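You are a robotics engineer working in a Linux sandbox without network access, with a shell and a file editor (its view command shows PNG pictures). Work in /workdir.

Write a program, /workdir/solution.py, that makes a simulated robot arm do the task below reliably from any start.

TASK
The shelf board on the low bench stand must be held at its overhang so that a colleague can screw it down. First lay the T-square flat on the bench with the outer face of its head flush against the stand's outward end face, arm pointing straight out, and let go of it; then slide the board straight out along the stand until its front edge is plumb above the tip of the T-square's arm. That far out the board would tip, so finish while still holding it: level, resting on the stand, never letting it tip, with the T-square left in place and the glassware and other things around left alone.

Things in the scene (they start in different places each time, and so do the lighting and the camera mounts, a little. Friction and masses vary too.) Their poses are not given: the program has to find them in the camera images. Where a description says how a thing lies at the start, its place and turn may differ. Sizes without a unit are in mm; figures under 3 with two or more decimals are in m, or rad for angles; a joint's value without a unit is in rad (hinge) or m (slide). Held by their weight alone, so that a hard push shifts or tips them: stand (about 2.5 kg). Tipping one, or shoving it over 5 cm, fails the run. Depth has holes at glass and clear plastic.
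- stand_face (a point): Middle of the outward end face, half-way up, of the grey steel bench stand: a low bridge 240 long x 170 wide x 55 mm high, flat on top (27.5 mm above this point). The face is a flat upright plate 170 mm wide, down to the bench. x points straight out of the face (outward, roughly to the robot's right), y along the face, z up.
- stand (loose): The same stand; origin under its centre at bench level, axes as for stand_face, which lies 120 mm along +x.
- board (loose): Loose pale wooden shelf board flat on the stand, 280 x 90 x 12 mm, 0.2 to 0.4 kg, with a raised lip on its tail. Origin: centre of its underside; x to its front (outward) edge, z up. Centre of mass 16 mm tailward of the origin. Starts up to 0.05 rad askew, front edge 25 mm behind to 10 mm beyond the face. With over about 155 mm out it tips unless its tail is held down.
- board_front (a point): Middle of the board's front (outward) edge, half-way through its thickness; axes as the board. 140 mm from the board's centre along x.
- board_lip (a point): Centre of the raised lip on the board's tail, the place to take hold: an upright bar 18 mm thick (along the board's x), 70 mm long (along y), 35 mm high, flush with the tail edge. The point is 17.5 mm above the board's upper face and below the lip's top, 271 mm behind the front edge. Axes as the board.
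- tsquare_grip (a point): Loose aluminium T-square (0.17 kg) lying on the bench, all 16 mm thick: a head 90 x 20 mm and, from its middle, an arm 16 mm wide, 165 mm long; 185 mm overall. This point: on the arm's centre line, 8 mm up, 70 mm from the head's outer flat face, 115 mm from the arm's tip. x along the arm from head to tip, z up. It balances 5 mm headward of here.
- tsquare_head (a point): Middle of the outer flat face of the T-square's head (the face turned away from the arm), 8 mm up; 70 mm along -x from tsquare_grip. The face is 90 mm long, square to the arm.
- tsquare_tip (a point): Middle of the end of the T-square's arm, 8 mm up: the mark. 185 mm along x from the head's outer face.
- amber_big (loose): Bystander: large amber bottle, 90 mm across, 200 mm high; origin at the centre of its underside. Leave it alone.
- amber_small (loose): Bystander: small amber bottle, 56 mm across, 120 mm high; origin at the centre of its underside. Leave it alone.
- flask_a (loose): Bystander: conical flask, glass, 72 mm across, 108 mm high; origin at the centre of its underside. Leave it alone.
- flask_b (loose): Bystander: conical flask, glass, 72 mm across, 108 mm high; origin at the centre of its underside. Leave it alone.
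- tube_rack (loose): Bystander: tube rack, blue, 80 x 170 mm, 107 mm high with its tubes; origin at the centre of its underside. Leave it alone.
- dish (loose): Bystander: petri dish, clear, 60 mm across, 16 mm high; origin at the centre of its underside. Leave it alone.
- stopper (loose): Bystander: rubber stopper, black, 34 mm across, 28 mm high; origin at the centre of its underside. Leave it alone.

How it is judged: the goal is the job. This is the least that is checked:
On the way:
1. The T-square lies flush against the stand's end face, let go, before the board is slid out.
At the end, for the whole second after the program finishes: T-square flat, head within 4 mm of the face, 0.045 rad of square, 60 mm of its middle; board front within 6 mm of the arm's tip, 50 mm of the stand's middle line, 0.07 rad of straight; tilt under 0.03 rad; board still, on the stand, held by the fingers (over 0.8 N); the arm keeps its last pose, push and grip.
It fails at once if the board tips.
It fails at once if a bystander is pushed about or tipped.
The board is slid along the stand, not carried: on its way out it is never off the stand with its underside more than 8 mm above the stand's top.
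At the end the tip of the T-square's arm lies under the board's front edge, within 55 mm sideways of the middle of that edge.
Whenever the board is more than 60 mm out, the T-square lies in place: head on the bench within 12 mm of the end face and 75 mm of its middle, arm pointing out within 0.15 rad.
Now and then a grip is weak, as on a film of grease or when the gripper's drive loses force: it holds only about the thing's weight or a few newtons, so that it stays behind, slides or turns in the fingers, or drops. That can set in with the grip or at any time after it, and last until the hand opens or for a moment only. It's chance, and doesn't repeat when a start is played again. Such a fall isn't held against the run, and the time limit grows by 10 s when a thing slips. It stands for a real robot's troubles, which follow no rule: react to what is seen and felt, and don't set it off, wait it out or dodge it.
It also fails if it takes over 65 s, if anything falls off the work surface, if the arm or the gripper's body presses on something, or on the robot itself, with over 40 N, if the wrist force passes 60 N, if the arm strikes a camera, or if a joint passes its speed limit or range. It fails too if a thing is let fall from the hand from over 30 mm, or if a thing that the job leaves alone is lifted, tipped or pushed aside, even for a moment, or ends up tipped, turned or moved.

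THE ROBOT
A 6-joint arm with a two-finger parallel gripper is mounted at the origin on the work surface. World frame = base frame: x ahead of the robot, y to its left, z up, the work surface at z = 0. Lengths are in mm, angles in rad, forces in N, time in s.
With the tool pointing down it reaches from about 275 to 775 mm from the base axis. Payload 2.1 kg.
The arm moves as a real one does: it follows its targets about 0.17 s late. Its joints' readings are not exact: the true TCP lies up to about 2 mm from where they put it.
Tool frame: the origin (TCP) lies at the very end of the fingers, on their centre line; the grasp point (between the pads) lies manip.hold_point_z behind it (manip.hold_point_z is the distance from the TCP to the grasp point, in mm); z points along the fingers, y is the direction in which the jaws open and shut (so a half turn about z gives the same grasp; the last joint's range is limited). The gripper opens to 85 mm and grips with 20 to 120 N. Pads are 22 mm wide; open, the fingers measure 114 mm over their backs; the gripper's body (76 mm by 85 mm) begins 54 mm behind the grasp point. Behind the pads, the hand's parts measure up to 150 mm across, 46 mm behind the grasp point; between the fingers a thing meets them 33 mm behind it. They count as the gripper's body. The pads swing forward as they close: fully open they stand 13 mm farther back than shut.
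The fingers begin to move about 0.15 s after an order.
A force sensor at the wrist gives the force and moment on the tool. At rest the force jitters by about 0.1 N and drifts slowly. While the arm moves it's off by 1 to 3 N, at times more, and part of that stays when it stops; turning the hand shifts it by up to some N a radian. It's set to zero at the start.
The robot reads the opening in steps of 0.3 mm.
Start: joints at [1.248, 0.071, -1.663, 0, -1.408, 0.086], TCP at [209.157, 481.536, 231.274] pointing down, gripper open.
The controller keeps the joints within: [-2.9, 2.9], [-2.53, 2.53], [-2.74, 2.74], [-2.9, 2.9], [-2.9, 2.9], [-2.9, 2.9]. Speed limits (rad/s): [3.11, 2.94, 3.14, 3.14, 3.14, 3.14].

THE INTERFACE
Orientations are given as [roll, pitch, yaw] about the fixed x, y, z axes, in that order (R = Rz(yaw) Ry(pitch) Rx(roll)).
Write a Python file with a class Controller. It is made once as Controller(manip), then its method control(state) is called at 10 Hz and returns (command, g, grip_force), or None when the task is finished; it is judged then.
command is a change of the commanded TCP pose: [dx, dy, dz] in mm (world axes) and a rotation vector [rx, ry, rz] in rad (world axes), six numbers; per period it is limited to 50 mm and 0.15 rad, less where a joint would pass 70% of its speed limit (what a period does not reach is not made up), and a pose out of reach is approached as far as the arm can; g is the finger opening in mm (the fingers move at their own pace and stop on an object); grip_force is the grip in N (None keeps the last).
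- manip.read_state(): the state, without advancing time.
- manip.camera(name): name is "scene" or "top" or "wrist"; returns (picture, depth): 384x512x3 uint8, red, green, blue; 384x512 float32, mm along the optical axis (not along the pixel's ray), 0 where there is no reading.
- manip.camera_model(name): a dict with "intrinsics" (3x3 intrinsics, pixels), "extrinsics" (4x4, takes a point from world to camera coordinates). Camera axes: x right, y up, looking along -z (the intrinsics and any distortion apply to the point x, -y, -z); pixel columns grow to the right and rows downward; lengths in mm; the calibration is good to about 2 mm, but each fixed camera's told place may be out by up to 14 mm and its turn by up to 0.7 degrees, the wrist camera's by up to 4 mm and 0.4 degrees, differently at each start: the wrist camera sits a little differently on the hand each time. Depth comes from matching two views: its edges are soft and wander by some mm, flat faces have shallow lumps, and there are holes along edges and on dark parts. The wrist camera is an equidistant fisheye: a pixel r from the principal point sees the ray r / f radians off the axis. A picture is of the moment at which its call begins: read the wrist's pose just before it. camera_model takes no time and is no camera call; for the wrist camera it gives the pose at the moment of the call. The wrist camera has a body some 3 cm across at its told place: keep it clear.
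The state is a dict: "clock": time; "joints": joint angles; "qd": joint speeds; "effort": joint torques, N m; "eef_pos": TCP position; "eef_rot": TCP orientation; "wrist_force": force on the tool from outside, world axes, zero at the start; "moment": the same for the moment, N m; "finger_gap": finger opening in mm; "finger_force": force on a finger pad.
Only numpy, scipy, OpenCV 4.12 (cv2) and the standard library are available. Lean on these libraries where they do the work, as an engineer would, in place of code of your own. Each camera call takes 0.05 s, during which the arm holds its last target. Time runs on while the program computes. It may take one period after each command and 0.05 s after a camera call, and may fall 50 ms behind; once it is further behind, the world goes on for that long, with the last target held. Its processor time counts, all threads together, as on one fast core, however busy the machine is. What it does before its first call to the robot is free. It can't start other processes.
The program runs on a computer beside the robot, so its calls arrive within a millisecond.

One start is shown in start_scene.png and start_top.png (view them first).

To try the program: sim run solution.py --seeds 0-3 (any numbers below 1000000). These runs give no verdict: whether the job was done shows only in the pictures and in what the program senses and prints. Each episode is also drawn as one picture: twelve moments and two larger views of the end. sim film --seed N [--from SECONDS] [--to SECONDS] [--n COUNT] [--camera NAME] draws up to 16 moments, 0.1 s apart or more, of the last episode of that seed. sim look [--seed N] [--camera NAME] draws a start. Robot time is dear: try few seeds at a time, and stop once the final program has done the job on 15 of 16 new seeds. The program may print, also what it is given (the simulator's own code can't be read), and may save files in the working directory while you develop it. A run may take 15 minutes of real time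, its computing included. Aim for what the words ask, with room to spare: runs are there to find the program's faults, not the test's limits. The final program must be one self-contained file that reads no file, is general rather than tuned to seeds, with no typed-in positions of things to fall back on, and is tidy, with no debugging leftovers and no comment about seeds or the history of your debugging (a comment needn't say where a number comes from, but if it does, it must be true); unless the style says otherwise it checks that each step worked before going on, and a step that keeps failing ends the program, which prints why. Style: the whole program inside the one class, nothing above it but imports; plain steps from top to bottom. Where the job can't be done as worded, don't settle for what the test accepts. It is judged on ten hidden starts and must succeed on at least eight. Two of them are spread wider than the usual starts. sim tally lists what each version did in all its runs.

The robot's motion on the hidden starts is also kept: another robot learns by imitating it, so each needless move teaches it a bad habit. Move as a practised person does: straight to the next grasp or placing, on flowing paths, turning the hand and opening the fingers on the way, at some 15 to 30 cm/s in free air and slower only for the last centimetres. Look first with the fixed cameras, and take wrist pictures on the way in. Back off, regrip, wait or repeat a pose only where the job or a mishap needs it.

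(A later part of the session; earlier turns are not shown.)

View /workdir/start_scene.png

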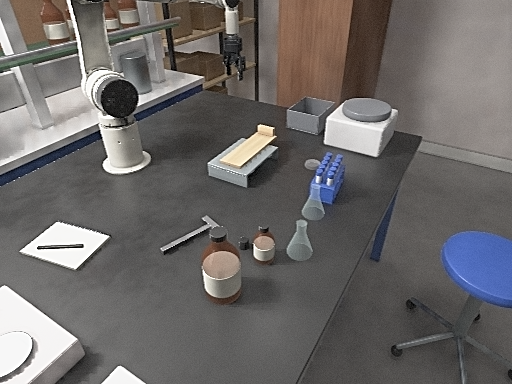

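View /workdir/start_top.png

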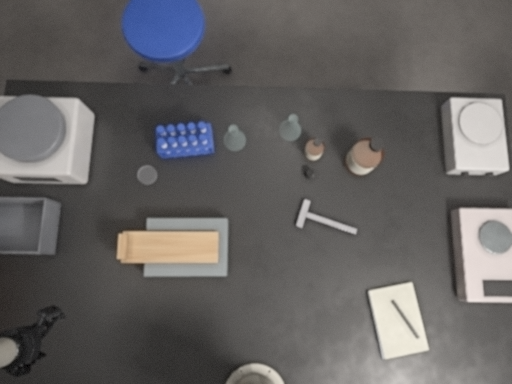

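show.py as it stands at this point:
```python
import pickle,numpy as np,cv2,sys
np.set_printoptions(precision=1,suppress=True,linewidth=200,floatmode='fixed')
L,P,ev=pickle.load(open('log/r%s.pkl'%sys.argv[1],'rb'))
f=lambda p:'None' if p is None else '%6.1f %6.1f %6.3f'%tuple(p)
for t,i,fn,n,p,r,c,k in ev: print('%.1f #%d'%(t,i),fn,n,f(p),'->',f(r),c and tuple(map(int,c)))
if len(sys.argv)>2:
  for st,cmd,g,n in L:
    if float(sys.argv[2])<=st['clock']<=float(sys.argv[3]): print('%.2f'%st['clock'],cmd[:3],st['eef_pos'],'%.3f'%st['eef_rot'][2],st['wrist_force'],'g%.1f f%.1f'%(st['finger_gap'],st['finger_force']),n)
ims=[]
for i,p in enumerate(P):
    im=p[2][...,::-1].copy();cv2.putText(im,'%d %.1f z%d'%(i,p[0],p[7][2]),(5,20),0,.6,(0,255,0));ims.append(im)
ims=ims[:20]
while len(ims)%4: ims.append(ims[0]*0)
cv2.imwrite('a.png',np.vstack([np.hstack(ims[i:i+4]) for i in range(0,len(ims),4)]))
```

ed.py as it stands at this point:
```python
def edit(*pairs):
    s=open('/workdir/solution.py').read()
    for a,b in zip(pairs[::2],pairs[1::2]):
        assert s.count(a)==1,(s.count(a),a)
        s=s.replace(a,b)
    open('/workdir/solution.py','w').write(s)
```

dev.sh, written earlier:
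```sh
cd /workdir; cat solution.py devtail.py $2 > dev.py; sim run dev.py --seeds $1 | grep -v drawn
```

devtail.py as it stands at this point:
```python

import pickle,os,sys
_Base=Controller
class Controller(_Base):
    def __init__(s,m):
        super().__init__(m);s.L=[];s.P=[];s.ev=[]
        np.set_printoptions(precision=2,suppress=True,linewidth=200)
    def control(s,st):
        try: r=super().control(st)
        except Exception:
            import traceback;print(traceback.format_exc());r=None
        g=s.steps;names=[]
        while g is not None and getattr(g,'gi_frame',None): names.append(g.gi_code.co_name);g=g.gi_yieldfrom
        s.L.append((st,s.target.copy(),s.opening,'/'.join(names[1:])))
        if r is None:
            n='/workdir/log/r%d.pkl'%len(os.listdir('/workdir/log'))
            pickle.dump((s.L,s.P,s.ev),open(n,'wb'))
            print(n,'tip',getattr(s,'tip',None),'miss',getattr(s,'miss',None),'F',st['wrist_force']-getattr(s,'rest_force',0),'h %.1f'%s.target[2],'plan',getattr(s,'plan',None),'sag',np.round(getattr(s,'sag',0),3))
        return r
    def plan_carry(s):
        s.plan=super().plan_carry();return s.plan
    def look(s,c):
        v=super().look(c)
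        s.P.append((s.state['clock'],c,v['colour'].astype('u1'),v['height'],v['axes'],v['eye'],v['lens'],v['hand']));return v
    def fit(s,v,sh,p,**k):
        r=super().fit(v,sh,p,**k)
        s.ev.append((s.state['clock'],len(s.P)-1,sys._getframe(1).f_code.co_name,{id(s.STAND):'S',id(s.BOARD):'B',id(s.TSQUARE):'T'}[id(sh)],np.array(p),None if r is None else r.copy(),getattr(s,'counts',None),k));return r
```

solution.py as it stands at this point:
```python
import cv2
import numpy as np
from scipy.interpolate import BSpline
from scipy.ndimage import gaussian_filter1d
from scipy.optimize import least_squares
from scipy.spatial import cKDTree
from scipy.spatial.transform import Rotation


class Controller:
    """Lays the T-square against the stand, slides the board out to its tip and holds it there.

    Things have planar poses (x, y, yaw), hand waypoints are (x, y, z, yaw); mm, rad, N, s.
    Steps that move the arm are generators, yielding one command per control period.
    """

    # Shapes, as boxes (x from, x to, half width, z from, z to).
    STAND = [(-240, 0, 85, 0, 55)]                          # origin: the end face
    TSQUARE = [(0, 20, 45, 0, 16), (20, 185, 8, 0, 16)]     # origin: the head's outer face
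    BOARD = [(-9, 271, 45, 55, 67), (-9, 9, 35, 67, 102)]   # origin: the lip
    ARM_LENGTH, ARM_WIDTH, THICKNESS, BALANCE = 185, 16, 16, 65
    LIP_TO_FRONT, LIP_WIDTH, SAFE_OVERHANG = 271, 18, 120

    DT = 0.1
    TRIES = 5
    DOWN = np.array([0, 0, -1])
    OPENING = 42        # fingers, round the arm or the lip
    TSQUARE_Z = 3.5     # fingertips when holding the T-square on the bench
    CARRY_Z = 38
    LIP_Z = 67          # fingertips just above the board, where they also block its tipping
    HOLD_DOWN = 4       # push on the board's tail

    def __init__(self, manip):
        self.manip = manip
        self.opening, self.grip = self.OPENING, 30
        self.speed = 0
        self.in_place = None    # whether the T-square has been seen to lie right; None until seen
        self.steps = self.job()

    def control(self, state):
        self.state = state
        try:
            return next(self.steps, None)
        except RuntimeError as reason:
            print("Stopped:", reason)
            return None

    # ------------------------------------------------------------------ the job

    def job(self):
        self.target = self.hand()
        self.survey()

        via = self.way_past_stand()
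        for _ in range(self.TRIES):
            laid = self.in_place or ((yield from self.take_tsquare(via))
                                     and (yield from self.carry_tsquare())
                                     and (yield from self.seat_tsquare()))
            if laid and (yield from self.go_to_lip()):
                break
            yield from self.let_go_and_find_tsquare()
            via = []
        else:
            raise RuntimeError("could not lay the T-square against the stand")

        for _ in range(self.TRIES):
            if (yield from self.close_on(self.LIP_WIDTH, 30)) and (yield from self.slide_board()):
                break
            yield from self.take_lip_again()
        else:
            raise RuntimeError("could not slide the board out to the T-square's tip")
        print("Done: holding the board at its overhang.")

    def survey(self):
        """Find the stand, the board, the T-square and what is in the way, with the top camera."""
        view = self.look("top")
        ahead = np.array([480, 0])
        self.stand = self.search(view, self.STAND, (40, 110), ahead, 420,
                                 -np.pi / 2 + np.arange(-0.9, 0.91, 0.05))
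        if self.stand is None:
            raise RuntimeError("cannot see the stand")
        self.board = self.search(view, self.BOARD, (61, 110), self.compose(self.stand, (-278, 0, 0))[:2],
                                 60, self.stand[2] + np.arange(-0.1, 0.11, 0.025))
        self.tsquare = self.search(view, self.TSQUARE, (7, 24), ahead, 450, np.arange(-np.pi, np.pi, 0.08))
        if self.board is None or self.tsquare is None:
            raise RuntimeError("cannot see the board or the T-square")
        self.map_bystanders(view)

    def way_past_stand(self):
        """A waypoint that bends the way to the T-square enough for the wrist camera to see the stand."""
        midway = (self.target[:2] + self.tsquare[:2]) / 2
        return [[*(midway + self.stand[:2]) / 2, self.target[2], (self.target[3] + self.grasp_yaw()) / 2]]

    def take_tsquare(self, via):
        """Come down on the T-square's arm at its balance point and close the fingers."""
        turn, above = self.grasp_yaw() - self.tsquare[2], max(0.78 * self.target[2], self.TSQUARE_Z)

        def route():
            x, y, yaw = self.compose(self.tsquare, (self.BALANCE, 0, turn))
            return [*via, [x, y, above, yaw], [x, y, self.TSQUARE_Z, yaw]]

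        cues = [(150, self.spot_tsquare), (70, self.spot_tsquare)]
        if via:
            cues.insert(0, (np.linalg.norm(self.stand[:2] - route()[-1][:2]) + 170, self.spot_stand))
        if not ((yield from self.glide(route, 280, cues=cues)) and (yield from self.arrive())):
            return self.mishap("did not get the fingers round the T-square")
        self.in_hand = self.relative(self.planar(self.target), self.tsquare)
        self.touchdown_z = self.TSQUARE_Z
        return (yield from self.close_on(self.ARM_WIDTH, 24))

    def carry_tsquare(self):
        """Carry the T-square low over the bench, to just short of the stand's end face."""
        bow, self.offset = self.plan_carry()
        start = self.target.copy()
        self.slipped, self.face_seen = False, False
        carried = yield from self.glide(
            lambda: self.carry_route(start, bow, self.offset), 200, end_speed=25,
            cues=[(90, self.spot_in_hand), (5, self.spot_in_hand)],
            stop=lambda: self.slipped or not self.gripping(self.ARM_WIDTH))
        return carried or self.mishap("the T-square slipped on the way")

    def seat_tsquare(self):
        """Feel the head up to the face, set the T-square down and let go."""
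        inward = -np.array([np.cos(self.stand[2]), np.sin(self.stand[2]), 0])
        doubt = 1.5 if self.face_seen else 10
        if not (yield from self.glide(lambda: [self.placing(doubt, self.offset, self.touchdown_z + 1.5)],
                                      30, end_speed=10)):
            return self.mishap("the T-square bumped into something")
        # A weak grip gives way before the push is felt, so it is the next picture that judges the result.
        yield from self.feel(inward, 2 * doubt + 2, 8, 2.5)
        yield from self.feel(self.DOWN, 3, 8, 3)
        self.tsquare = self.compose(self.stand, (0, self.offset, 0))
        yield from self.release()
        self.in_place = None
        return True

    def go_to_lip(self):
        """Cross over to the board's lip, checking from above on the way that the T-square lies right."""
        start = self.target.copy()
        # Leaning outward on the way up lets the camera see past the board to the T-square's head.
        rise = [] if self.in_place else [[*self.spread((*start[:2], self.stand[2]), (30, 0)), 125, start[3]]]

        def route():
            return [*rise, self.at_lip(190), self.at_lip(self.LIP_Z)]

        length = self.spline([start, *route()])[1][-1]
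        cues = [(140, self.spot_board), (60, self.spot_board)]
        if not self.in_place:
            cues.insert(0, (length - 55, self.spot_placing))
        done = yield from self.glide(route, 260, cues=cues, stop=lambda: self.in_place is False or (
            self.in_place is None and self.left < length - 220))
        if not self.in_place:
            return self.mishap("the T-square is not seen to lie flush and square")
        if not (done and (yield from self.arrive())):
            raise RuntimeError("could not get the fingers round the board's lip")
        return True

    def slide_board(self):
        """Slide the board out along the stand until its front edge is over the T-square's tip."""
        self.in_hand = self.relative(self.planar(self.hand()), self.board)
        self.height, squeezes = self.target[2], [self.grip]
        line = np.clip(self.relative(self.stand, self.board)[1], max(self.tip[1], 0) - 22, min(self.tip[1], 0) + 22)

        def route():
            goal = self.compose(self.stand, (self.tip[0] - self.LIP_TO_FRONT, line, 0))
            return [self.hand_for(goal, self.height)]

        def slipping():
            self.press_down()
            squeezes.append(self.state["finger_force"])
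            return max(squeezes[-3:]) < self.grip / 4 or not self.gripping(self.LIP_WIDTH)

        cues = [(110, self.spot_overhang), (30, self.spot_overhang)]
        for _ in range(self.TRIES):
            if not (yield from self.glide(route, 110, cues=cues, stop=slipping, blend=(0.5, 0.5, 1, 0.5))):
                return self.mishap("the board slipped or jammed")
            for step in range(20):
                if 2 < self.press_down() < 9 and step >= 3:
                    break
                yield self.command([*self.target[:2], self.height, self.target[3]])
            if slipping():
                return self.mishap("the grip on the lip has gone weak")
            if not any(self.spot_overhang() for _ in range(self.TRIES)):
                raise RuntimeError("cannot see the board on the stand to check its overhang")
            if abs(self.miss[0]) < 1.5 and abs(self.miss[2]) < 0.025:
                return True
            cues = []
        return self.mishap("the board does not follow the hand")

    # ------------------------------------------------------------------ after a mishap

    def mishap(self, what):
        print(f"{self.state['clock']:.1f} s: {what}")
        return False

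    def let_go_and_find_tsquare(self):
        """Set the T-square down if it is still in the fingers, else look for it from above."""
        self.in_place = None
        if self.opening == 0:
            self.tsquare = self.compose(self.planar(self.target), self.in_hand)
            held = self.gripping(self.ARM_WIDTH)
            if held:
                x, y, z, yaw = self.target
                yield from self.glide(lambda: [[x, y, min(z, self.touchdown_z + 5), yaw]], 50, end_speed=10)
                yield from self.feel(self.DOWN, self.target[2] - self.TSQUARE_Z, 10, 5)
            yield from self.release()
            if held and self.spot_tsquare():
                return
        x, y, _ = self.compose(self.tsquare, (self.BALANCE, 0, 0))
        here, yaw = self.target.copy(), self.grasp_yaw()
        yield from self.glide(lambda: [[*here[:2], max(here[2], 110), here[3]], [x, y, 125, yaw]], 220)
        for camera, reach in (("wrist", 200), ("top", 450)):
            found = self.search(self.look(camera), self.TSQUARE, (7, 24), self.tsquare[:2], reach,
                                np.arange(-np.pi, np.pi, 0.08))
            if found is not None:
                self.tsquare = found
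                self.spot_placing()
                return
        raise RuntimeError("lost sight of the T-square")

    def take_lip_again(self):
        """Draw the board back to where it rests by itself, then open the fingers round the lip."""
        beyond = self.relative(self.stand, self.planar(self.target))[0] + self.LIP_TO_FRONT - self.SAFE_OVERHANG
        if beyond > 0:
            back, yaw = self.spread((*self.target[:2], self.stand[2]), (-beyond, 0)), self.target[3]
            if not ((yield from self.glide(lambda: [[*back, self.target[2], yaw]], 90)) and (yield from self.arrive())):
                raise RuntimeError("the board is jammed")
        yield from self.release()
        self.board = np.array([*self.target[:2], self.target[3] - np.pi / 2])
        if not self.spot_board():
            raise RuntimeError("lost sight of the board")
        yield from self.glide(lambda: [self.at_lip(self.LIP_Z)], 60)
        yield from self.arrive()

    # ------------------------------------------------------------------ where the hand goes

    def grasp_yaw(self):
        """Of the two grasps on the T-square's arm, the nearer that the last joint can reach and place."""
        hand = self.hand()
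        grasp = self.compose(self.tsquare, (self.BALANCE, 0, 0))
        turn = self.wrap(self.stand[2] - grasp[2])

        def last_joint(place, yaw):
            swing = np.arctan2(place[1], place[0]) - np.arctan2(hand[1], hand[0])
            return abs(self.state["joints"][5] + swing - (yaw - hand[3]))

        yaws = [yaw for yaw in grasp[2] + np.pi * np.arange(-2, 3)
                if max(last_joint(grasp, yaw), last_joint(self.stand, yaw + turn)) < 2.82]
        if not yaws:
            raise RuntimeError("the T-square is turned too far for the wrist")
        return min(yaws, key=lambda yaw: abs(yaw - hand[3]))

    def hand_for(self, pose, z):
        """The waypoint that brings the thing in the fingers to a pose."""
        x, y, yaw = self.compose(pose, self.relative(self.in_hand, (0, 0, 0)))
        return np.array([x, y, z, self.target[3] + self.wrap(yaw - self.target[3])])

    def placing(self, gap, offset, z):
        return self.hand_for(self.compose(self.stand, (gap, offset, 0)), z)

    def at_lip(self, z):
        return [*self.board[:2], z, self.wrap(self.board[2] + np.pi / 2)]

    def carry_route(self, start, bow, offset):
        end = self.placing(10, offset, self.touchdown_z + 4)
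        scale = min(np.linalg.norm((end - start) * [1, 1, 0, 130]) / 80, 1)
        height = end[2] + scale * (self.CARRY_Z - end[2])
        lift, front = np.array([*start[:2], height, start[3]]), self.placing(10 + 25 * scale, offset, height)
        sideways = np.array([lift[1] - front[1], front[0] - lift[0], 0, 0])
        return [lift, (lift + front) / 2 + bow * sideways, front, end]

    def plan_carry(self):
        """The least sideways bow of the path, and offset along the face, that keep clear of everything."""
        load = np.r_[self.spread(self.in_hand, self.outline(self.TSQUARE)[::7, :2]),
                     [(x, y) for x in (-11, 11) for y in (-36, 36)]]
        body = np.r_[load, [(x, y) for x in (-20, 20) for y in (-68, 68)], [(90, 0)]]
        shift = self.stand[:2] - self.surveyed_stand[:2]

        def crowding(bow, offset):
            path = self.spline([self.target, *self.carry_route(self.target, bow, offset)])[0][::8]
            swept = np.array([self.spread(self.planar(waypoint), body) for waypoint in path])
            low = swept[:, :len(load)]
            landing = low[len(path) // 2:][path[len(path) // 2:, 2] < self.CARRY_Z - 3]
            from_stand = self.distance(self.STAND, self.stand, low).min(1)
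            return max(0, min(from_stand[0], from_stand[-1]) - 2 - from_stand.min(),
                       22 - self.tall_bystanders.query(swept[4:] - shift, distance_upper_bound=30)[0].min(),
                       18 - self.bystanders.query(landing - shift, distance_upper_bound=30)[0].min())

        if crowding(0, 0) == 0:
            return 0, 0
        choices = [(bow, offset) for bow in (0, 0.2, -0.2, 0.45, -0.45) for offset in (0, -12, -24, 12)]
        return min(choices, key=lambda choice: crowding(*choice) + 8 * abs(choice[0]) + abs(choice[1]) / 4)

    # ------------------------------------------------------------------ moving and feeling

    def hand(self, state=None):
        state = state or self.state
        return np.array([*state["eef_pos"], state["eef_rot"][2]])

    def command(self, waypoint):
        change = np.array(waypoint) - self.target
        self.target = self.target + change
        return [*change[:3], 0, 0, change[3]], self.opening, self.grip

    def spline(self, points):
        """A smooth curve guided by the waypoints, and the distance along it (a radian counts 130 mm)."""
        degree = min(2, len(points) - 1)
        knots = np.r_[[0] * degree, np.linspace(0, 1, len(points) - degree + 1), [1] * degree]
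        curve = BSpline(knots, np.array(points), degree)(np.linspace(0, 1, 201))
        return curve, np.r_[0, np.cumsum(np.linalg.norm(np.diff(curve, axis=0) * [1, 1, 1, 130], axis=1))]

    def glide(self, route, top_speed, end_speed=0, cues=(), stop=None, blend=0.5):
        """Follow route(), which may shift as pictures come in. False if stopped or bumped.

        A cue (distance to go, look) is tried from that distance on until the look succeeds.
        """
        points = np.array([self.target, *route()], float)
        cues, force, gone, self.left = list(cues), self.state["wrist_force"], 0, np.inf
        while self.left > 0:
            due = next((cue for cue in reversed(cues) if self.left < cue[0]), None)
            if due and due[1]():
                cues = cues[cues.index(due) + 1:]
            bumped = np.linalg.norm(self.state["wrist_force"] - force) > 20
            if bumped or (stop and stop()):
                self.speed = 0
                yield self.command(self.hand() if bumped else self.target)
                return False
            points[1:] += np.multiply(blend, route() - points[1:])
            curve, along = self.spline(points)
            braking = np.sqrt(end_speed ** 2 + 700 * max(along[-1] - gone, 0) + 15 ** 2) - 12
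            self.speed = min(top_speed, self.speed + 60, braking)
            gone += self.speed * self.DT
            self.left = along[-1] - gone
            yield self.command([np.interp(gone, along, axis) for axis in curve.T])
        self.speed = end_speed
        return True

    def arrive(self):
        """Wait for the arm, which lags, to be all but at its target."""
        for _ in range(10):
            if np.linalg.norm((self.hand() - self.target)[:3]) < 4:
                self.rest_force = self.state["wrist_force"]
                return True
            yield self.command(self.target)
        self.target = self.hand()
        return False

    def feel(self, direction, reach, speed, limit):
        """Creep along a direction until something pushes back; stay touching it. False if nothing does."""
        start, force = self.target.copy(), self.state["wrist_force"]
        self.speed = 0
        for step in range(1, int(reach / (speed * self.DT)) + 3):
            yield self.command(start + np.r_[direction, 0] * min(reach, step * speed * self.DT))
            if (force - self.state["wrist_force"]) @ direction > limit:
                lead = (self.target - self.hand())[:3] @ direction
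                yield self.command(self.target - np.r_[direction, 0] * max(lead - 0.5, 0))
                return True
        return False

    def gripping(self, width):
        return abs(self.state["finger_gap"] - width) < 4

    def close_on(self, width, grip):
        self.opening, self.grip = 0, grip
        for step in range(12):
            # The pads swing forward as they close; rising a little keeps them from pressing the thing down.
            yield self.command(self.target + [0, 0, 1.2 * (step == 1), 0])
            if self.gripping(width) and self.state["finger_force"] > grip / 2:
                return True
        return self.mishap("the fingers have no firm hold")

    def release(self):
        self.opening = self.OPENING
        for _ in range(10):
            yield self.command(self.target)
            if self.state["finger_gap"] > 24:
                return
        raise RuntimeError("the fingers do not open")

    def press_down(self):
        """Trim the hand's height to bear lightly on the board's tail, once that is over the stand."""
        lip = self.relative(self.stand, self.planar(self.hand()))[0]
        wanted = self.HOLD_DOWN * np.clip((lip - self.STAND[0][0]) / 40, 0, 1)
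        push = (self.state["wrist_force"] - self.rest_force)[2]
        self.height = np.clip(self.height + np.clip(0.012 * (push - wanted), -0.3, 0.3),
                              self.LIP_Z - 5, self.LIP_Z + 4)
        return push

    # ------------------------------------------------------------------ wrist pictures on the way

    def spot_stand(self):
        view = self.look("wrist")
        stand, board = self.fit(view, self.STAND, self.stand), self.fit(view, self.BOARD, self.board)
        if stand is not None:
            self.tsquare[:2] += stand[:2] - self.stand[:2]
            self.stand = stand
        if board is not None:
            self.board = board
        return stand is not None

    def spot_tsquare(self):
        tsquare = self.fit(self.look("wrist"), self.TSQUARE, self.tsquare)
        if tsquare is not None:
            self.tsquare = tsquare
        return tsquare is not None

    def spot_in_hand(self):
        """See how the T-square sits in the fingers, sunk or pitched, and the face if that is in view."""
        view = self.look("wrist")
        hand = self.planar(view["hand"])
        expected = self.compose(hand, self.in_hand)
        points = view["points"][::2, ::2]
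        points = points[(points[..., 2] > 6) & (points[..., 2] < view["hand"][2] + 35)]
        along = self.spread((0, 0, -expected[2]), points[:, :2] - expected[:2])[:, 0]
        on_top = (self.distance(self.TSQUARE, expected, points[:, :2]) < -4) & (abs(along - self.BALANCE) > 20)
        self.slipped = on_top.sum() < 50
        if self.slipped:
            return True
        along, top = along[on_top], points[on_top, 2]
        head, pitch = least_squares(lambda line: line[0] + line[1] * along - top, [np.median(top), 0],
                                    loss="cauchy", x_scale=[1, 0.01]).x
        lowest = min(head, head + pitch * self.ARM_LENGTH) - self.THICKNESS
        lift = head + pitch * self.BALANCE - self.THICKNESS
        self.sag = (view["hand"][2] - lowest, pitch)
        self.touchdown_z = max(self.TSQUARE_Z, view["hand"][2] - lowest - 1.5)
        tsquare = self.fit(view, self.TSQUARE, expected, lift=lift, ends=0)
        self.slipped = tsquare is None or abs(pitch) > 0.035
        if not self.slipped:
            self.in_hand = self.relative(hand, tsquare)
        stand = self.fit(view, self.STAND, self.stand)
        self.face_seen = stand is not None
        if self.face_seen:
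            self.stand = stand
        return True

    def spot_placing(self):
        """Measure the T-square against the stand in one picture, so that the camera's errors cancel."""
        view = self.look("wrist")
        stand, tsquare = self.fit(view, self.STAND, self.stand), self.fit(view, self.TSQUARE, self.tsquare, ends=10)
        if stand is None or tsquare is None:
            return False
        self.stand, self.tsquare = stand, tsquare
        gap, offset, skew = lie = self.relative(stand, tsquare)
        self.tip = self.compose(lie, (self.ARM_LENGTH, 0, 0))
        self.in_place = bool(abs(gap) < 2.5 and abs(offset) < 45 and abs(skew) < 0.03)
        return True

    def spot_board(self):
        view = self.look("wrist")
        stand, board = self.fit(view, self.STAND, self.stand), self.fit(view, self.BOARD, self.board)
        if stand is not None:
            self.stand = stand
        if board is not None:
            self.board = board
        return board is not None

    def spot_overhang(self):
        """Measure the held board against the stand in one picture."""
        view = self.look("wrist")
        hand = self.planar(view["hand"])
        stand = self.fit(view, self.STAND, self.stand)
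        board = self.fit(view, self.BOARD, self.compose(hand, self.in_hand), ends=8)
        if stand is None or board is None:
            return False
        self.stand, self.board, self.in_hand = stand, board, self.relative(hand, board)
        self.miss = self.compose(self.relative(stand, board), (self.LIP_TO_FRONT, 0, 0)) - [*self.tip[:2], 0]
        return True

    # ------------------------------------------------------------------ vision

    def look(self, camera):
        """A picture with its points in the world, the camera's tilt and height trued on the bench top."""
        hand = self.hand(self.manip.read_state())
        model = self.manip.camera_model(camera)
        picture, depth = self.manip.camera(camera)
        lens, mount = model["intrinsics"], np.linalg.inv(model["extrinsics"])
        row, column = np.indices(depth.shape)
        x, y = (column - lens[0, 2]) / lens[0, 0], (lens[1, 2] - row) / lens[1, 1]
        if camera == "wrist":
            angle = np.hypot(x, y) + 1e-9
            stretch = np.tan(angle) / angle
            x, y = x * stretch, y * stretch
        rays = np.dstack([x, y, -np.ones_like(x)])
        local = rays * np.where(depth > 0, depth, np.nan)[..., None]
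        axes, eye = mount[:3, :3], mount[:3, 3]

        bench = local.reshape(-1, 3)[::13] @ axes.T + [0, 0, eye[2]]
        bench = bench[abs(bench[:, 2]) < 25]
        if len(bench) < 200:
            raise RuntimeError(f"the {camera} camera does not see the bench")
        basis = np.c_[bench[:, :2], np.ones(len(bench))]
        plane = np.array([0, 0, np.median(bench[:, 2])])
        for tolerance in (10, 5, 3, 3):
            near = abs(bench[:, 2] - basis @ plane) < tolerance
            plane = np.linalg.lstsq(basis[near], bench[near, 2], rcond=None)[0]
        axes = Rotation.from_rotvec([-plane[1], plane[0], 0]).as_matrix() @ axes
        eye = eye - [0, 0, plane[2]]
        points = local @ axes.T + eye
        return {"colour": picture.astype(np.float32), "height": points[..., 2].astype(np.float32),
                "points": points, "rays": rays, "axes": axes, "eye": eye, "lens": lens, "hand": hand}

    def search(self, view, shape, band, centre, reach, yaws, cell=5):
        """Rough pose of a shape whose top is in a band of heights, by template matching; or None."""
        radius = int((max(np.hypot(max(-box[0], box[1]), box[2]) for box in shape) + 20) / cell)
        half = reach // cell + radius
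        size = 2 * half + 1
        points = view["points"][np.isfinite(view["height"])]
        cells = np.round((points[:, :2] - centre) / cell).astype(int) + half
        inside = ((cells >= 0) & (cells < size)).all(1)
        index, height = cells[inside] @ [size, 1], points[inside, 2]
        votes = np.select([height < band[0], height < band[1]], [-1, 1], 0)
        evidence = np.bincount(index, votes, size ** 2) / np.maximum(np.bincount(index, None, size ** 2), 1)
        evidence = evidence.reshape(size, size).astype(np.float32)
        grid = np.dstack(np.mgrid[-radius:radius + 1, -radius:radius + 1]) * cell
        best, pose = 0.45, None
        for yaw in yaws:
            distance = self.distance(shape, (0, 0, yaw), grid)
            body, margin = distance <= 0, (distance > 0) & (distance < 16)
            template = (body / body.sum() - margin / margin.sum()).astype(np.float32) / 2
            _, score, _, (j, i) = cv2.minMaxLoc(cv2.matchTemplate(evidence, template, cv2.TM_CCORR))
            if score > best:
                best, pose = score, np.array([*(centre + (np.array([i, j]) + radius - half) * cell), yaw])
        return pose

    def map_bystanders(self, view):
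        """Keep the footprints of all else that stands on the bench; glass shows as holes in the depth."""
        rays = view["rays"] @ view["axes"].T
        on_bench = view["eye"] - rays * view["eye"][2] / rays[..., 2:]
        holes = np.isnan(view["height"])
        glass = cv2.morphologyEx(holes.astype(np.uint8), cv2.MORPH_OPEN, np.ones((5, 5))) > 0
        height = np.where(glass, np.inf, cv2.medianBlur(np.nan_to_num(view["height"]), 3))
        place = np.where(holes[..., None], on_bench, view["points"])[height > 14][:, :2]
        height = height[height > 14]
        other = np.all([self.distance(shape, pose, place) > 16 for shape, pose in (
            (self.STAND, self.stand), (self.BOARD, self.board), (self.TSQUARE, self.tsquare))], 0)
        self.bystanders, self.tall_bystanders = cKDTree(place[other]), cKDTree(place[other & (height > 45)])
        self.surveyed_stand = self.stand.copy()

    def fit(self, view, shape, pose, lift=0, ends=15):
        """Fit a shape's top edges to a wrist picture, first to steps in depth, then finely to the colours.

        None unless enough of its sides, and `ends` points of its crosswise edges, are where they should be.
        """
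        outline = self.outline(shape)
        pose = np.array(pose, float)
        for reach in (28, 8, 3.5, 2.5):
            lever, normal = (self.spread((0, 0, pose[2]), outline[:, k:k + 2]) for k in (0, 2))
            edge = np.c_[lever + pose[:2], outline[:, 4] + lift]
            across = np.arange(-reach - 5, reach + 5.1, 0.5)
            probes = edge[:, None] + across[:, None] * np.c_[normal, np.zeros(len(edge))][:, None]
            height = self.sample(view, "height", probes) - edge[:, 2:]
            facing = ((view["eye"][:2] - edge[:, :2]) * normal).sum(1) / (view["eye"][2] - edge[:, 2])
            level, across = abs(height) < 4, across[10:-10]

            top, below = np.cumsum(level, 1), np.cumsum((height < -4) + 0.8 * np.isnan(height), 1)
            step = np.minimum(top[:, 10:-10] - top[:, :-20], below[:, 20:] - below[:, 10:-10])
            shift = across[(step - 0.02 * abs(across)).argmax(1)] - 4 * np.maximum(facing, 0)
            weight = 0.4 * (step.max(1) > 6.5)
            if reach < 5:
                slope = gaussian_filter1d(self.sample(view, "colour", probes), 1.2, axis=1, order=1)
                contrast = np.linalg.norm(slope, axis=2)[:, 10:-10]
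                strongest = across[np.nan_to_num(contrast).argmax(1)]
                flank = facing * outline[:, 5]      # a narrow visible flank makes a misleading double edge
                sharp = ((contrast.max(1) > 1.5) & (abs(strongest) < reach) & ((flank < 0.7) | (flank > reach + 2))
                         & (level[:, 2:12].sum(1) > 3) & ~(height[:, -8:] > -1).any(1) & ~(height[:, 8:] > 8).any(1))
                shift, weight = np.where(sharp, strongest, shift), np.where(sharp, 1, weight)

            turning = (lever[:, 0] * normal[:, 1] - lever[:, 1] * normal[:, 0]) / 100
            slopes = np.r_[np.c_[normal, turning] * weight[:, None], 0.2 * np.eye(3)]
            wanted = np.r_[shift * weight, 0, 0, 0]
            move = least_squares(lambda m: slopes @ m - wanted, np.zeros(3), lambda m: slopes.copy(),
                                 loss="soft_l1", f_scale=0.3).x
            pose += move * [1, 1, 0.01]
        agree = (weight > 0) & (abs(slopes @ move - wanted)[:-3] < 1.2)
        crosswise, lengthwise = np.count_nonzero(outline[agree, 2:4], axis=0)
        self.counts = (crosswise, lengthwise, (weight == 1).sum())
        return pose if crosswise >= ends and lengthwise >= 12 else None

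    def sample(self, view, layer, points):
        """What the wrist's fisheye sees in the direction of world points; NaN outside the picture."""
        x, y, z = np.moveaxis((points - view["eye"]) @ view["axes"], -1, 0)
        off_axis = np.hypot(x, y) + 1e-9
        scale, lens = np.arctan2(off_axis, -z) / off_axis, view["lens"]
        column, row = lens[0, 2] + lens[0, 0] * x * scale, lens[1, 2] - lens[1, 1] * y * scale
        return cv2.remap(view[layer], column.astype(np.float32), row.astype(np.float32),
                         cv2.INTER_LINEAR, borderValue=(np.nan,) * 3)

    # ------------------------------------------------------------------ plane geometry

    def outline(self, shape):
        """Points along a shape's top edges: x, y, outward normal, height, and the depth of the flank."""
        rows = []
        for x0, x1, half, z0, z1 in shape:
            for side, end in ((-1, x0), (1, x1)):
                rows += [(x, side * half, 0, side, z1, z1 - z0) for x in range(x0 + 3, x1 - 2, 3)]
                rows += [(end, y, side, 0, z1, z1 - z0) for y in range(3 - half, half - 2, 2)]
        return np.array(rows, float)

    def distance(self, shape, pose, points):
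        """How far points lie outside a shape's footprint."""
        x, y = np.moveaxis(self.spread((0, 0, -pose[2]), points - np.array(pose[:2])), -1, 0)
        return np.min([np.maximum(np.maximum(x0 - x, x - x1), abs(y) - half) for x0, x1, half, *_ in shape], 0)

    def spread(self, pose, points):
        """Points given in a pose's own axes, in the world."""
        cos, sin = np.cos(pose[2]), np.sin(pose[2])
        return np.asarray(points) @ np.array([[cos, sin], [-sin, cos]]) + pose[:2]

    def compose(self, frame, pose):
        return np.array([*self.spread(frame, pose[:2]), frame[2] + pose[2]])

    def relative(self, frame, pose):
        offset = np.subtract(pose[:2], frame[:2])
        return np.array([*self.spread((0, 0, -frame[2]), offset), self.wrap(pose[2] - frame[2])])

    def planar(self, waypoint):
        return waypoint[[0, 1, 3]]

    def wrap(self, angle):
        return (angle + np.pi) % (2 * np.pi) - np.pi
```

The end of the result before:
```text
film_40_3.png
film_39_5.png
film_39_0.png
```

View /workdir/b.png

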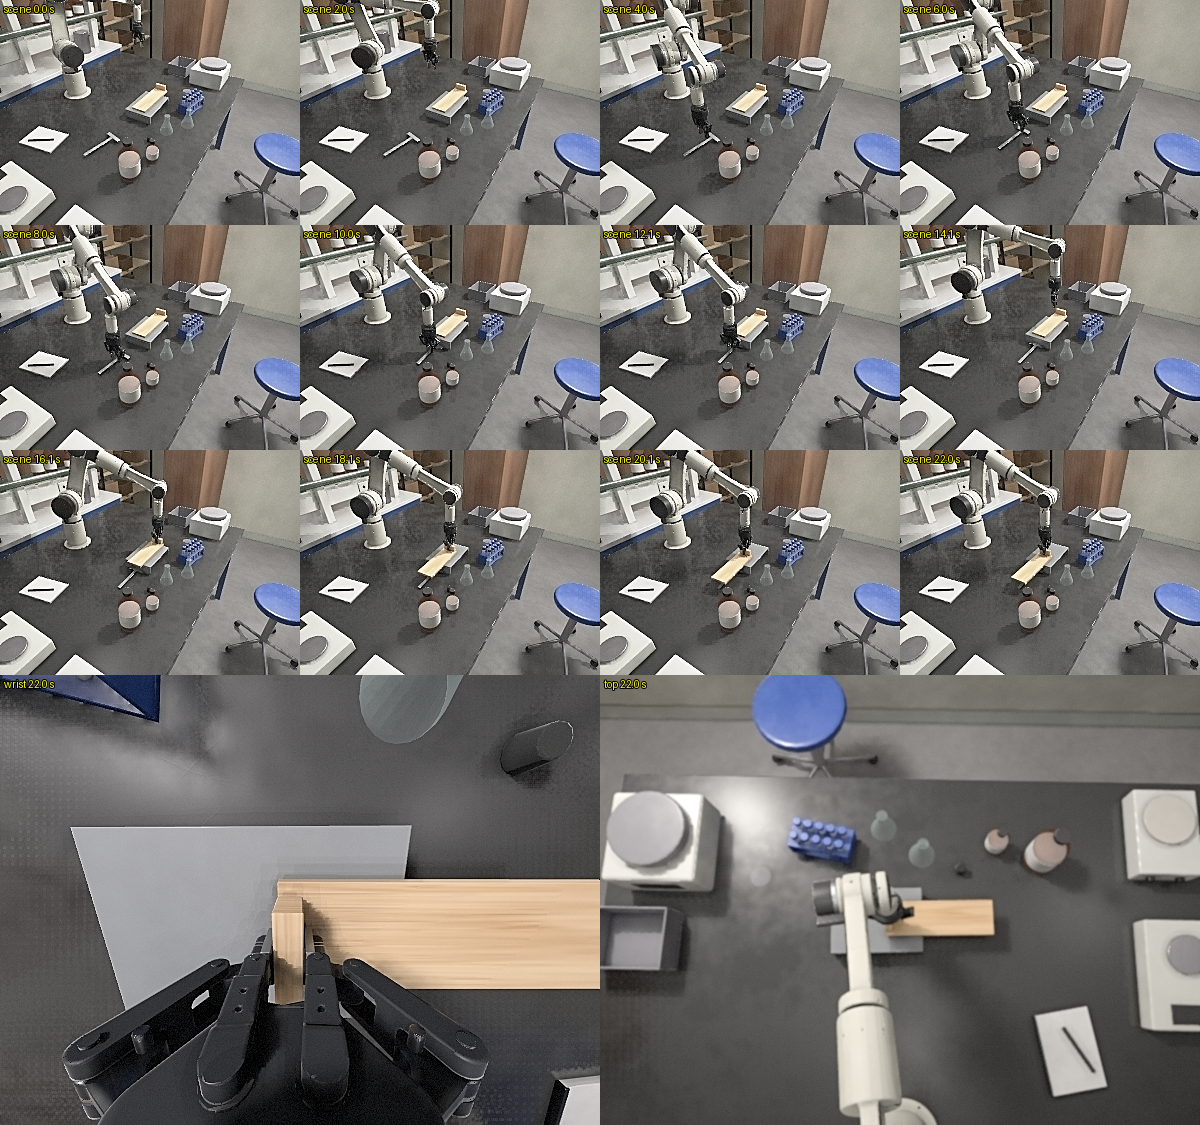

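```bash
cd /workdir; python3 show.py 19 | grep -E "placing|in_hand"; python3 - <<'E'
import pickle,numpy as np,cv2
L,P,ev=pickle.load(open('log/r19.pkl','rb'))
cv2.imwrite('a.png',np.vstack([np.hstack([P[i][2][...,::-1] for i in(5,6,7)]),np.hstack([cv2.applyColorMap(np.clip(np.nan_to_num(P[i][3],nan=90)*3+10,0,255).astype('u1'),cv2.COLORMAP_TURBO) for i in(5,6,7)])]))
E
```

View /workdir/a.png

```text
5.5 #4 spot_in_hand T  509.8 -129.7  5.044 ->  511.0 -128.8  5.045 (79, 47, 69)
5.5 #4 spot_in_hand S  633.4  -64.2 -1.643 -> None (13, 2, 13)
6.1 #5 spot_in_hand T  604.8  -81.1 -1.627 ->  604.7  -81.2 -1.625 (79, 44, 70)
6.1 #5 spot_in_hand S  633.4  -64.2 -1.643 ->  635.1  -63.4 -1.645 (32, 25, 53)
8.3 #6 spot_placing S  635.1  -63.4 -1.645 ->  635.1  -63.5 -1.644 (33, 38, 71)
8.3 #6 spot_placing T  611.1  -61.6 -1.645 -> None (8, 83, 89)
8.4 #7 spot_placing S  635.1  -63.4 -1.645 ->  635.1  -63.5 -1.643 (34, 44, 78)
8.4 #7 spot_placing T  611.1  -61.6 -1.645 ->  611.7  -61.5 -1.646 (15, 99, 111)
```

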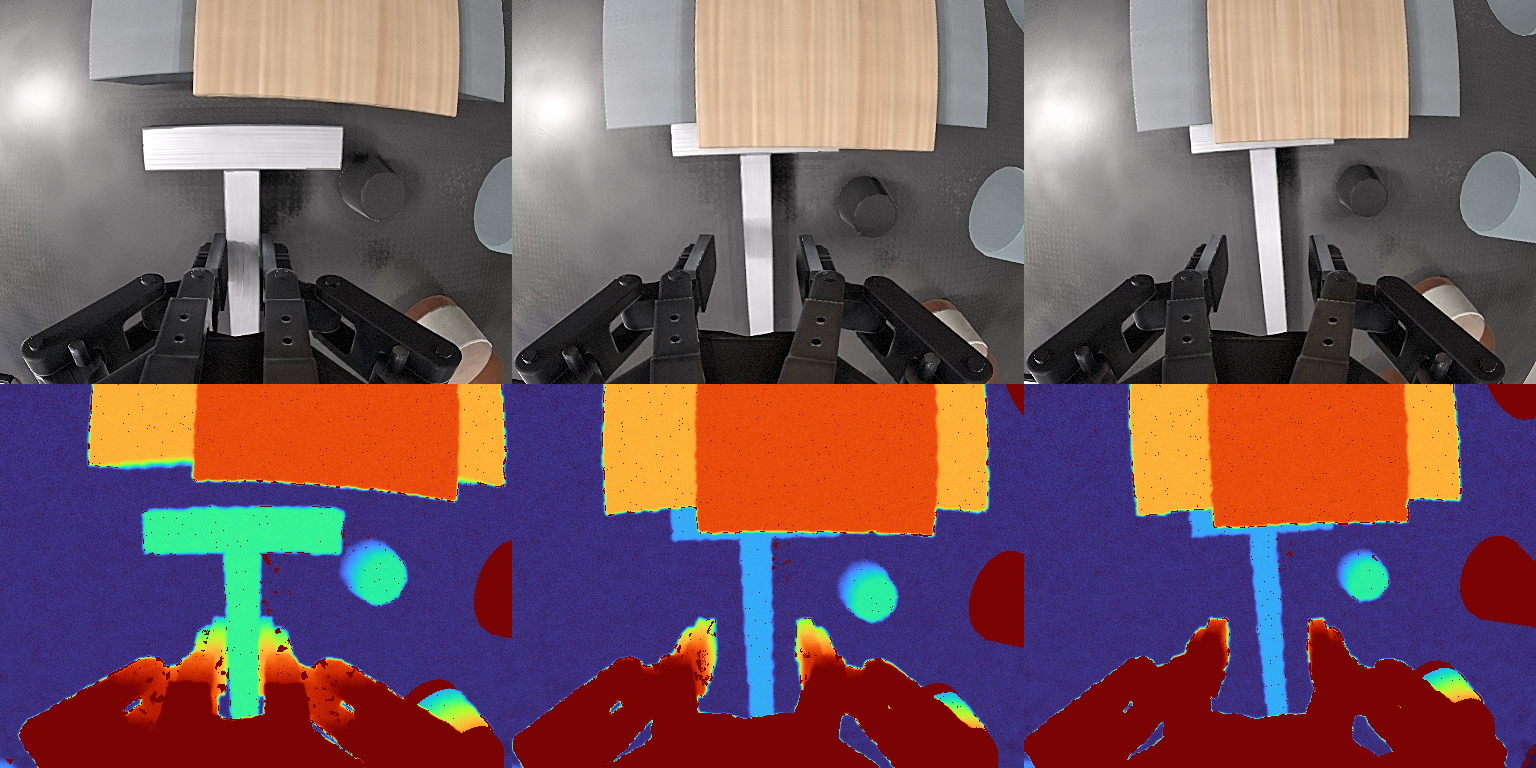

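```bash
cd /workdir; python3 - <<'E'
from ed import edit
s=open('solution.py').read()
def cut(a,b): return s[s.index(a):s.index(b)]
edit(
cut('    OPENING = 42','    def __init__'),
'''    ROUND_ARM, OFF_ARM, ROUND_LIP = 36, 28, 42      # finger openings
    TSQUARE_Z = 3.5     # hand height for coming down round the T-square's arm
    CARRY_Z = 42        # ... for carrying it, clear of the stopper
    LIP_Z = 67          # ... for the lip: a fingertip so close over the board also blocks its tipping
    HOLD_DOWN = 4       # push on the board's tail

''',
'self.opening, self.grip = self.OPENING, 30','self.opening, self.grip = self.ROUND_ARM, 30',
'''        self.touchdown_z = self.TSQUARE_Z
        return (yield from self.close_on(self.ARM_WIDTH, 24))
''','''        gripped = yield from self.close_on(self.ARM_WIDTH, 24)
        self.touchdown_z = self.target[2]
        return gripped
''',
'''        turn, above =''','''        self.opening = self.ROUND_ARM
        turn, above =''',
'(5, self.spot_in_hand)','(12, self.spot_in_hand)',
'self.touchdown_z + 1.5)]','self.touchdown_z + 0.5)]',
'''        yield from self.feel(self.DOWN, 3, 8, 3)
        self.tsquare = self.compose(self.stand, (0, self.offset, 0))
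        yield from self.release()
''','''        self.tsquare = self.compose(self.stand, (0, self.offset, 0))
        yield from self.release(self.OFF_ARM, sink=1)
''',
'''        done = yield from self.glide(route, 260, cues=cues, stop=lambda: self.in_place is False or (
            self.in_place is None and self.left < length - 220))
        if not self.in_place:
            return self.mishap("the T-square is not seen to lie flush and square")
        if not (done and (yield from self.arrive())):
            raise RuntimeError("could not get the fingers round the board's lip")
        return True
''','''        done = yield from self.glide(route, 260, cues=cues, stop=in_doubt)
        if not self.in_place:
            return self.mishap("the T-square is not seen to lie flush and square")
        for _ in range(self.TRIES):
            if done and (yield from self.arrive()):
                return True
            self.mishap("the fingers did not get round the lip")
            x, y, _, yaw = self.target
            done = ((yield from self.glide(lambda: [[x, y, 130, yaw]], 150)) and self.spot_board()
                    and (yield from self.glide(lambda: [self.at_lip(130), self.at_lip(self.LIP_Z)], 100)))
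        raise RuntimeError("could not get the fingers round the board's lip")
''',
'''        length = self.spline([start, *route()])[1][-1]
''','''        def in_doubt():
            if self.target[2] > 35:
                self.opening = self.ROUND_LIP
            return self.in_place is False or (self.in_place is None and self.left < length - 220)

        length = self.spline([start, *route()])[1][-1]
''',
'''        line = np.clip(self.relative(self.stand, self.board)[1], max(self.tip[1], 0) - 22, min(self.tip[1], 0) + 22)
''','''        # The board keeps its own line, unless that is far from the stand's middle or the T-square's tip.
        line = np.clip(self.relative(self.stand, self.board)[1], -22, 22).clip(self.tip[1] - 25, self.tip[1] + 25)
''',
'< self.grip / 4 or','< self.grip / 2 or',
'''            yield from self.release()
            if held''','''            yield from self.release(self.ROUND_ARM)
            if held''',
'''        yield from self.release()
        self.board''','''        yield from self.release(self.ROUND_LIP)
        self.board''',
'''        yield from self.glide(lambda: [self.at_lip(self.LIP_Z)], 60)
''','''        yield from self.glide(lambda: [self.at_lip(self.LIP_Z + 1)], 60)
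''',
'''        lift, front = np.array([*start[:2], height, start[3]]), self.placing(10 + 25 * scale, offset, height)
''','''        lift = np.array([*start[:2], height + 6 * scale, start[3]])
        front = self.placing(10 + 25 * scale, offset, height)
''',
'self.placing(10, offset, self.touchdown_z + 4)','self.placing(10, offset, self.touchdown_z + 3)',
'for y in (-36, 36)','for y in (-29, 29)',
'for offset in (0, -12, -24, 12)]','for offset in (0, -12, -24, -35, -45, 15)]',
cut('    def close_on','    # ------------------------------------------------------------------ wrist pictures'),
'''    def close_on(self, width, grip):
        self.opening, self.grip = 0, grip
        yield self.command(self.target)
        # The arm halts a little above its target; give up the rest, or the grip would press the thing down.
        yield self.command(self.target + [0, 0, np.clip(self.hand()[2] - self.target[2], 0, 1.3), 0])
        for _ in range(8):
            yield self.command(self.target)
            if self.gripping(width) and self.state["finger_force"] > grip / 2:
                return True
        return self.mishap("the fingers have no firm hold")

    def release(self, opening, sink=0):
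        self.opening = opening
        end = self.target - [0, 0, sink, 0]
        for _ in range(10):
            yield self.command(end)
            if self.state["finger_gap"] > 20.5 and self.state["finger_force"] < 1:
                return
        raise RuntimeError("the fingers do not open")

    def press_down(self):
        """Trim the hand's height to bear lightly on the board's tail, once that is over the stand."""
        lip = self.relative(self.stand, self.planar(self.hand()))[0]
        wanted = self.HOLD_DOWN * np.clip((lip - self.STAND[0][0] + 10) / 30, 0, 1)
        push = (self.state["wrist_force"] - self.rest_force)[2]
        self.height = np.clip(self.height + np.clip(0.02 * (push - wanted), -0.3, 0.3),
                              self.LIP_Z - 5, self.LIP_Z + 4)
        return push

''',
'''        self.sag = (view["hand"][2] - lowest, pitch)
        self.touchdown_z = max(self.TSQUARE_Z, view["hand"][2] - lowest - 1.5)
''','''        self.touchdown_z = max(self.TSQUARE_Z, view["hand"][2] - lowest)
''',
'''        stand, tsquare = self.fit(view, self.STAND, self.stand), self.fit(view, self.TSQUARE, self.tsquare, ends=10)
''','''        # The head may be hidden under the board's overhang, but only if it is up against the face.
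        stand, tsquare = self.fit(view, self.STAND, self.stand), self.fit(view, self.TSQUARE, self.tsquare, ends=0)
''',
'abs(offset) < 45','abs(offset) < 53',
'''        self.counts = (crosswise, lengthwise, (weight == 1).sum())
''','',
)
E
sed -i "s/getattr(s,'sag',0)/getattr(s,'touchdown_z',0)/" devtail.py
cat > stat.py_ <<'E'
import pickle,numpy as np,sys
np.set_printoptions(precision=1,suppress=True,linewidth=200)
for k in range(int(sys.argv[1]),int(sys.argv[2])+1):
    L,P,ev=pickle.load(open(f'log/r{k}.pkl','rb'))
    F=np.array([np.linalg.norm(l[0]['wrist_force']) for l in L]);i=F.argmax()
    print(k,F[i].round(1),L[i][3],len(P),[(e[2],e[3]) for e in ev if e[5] is None],'minf',min([l[0]['finger_force'] for l in L if 'slide' in l[3] or 'carry' in l[3]]))
    print('   ',np.array([l[0]['wrist_force'][2] for l in L if 'slide' in l[3]]))
E
bash dev.sh 6,10-14; python3 stat.py_ 28 33
```

```text
seed 6: ran (14.08 s, 0.18 s of it while the program computed)
  peaks (forces smoothed over 0.04 s; joint_speed as a share of its limit): {'wrist_N': 6.83, 'joint_speed': 0.41}
  printed:
    Done: holding the board at its overhang.
    /workdir/log/r28.pkl tip [184.68 -35.01  -0.  ] miss [-0.54 25.48  0.  ] F [0.61 1.5  5.96] h 67.6 plan (0, -35) sag 4.915
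seed 10: ran (15.06 s, 0.21 s of it while the program computed)
  peaks (forces smoothed over 0.04 s; joint_speed as a share of its limit): {'wrist_N': 12.47, 'joint_speed': 0.42}
  printed:
    4.5 s: the T-square slipped on the way
    Done: holding the board at its overhang.
    /workdir/log/r30.pkl tip [184.9    0.83   0.  ] miss [ -0.56 -19.69   0.  ] F [0.51 2.23 7.67] h 67.8 plan (0, 0) sag 3.924
seed 11: ran (15.2 s, 0.2 s of it while the program computed)
  peaks (forces smoothed over 0.04 s; joint_speed as a share of its limit): {'wrist_N': 8.33, 'joint_speed': 0.4}
  printed:
    Done: holding the board at its overhang.
    /workdir/log/r31.pkl tip [185.07   1.96  -0.  ] miss [ 0.16 20.3   0.  ] F [0.67 2.58 6.87] h 67.9 plan (0, 0) sag 9.784
seed 12: ran (14.19 s, 0.19 s of it while the program computed)
  peaks (forces smoothed over 0.04 s; joint_speed as a share of its limit): {'wrist_N': 7.28, 'joint_speed': 0.4}
  printed:
    Done: holding the board at its overhang.
    /workdir/log/r29.pkl tip [184.68   0.45   0.  ] miss [-0.68 -6.55 -0.  ] F [-0.42  3.22  6.88] h 67.7 plan (0, 0) sag 5.012
seed 13: ran (14.35 s, 0.15 s of it while the program computed)
  peaks (forces smoothed over 0.04 s; joint_speed as a share of its limit): {'wrist_N': 6.71, 'joint_speed': 0.4}
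  printed:
    Done: holding the board at its overhang.
    /workdir/log/r33.pkl tip [184.89   0.6   -0.  ] miss [-0.07 21.19 -0.  ] F [0.22 1.59 7.54] h 67.8 plan (0, 0) sag 10.352
seed 14: ran (14.17 s, 0.17 s of it while the program computed)
  peaks (forces smoothed over 0.04 s; joint_speed as a share of its limit): {'wrist_N': 5.99, 'joint_speed': 0.41}
  printed:
    Done: holding the board at its overhang.
    /workdir/log/r32.pkl tip [184.74 -44.47   0.  ] miss [ 0.01 25.2   0.  ] F [-0.42  2.12  5.66] h 67.5 plan (0, -45) sag 5.133
6 run
28 16.2 carry_tsquare/glide 12 [('spot_in_hand', 'S')] minf 18.157465159893036
    [ 6.7  1.8  4.5  3.2  1.4  1.2 -0.1 -1.3 -2.4 -0.3 -1.  -1.6 -0.6  0.1  0.8  1.   3.1  4.1  5.1  6.5  7. ]
29 14.1 carry_tsquare/glide 12 [('spot_in_hand', 'S')] minf 17.837157547473907
    [ 4.7  2.8  7.   4.7  2.5  1.4  1.   0.3  0.  -1.8 -2.3  4.1 -0.9 -1.9 -2.3 -0.9 -0.1 -0.3  2.2  3.   4.3  5.1  7. ]
30 22.9 carry_tsquare/glide 13 [('spot_in_hand', 'S')] minf 18.495777547359467
    [ 5.9  1.4  6.4  3.4  0.6 -1.2 -2.8 -2.1 -2.2 -3.3 -1.8 -1.6 -2.8 -1.  -1.3  0.6  0.1  0.6  4.9  5.3  5.5  6.4]
31 15.3 carry_tsquare/glide 12 [('spot_in_hand', 'S')] minf 17.9205259680748
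    [ 5.   2.9  7.7  5.8  3.8  2.2  1.2  1.8 -0.3  0.2 -0.4 -1.1 -1.1  0.3 -0.2  0.4  1.4  1.2  0.6  4.3  5.3  4.6  6.5]
32 13.8 carry_tsquare/glide 12 [('spot_in_hand', 'S')] minf 17.789930999279022
    [ 4.5  2.   2.7  1.8  1.  -0.2 -0.4 -2.  -1.1 -2.8 -1.7 -1.  -2.4 -1.8 -0.7  0.2  1.6  4.5  5.2  6.2  6.   5.6]
33 14.9 carry_tsquare/glide 12 [('spot_in_hand', 'S')] minf 12.054546028375626
    [ 4.8  3.1  5.9  4.2  2.1  1.6  0.4  1.6  0.1 -2.  -1.5 -2.8 -1.8 -0.6 -1.8 -1.5 -0.9 -0.5  1.4  2.7  3.3  4.3  6.3]
```

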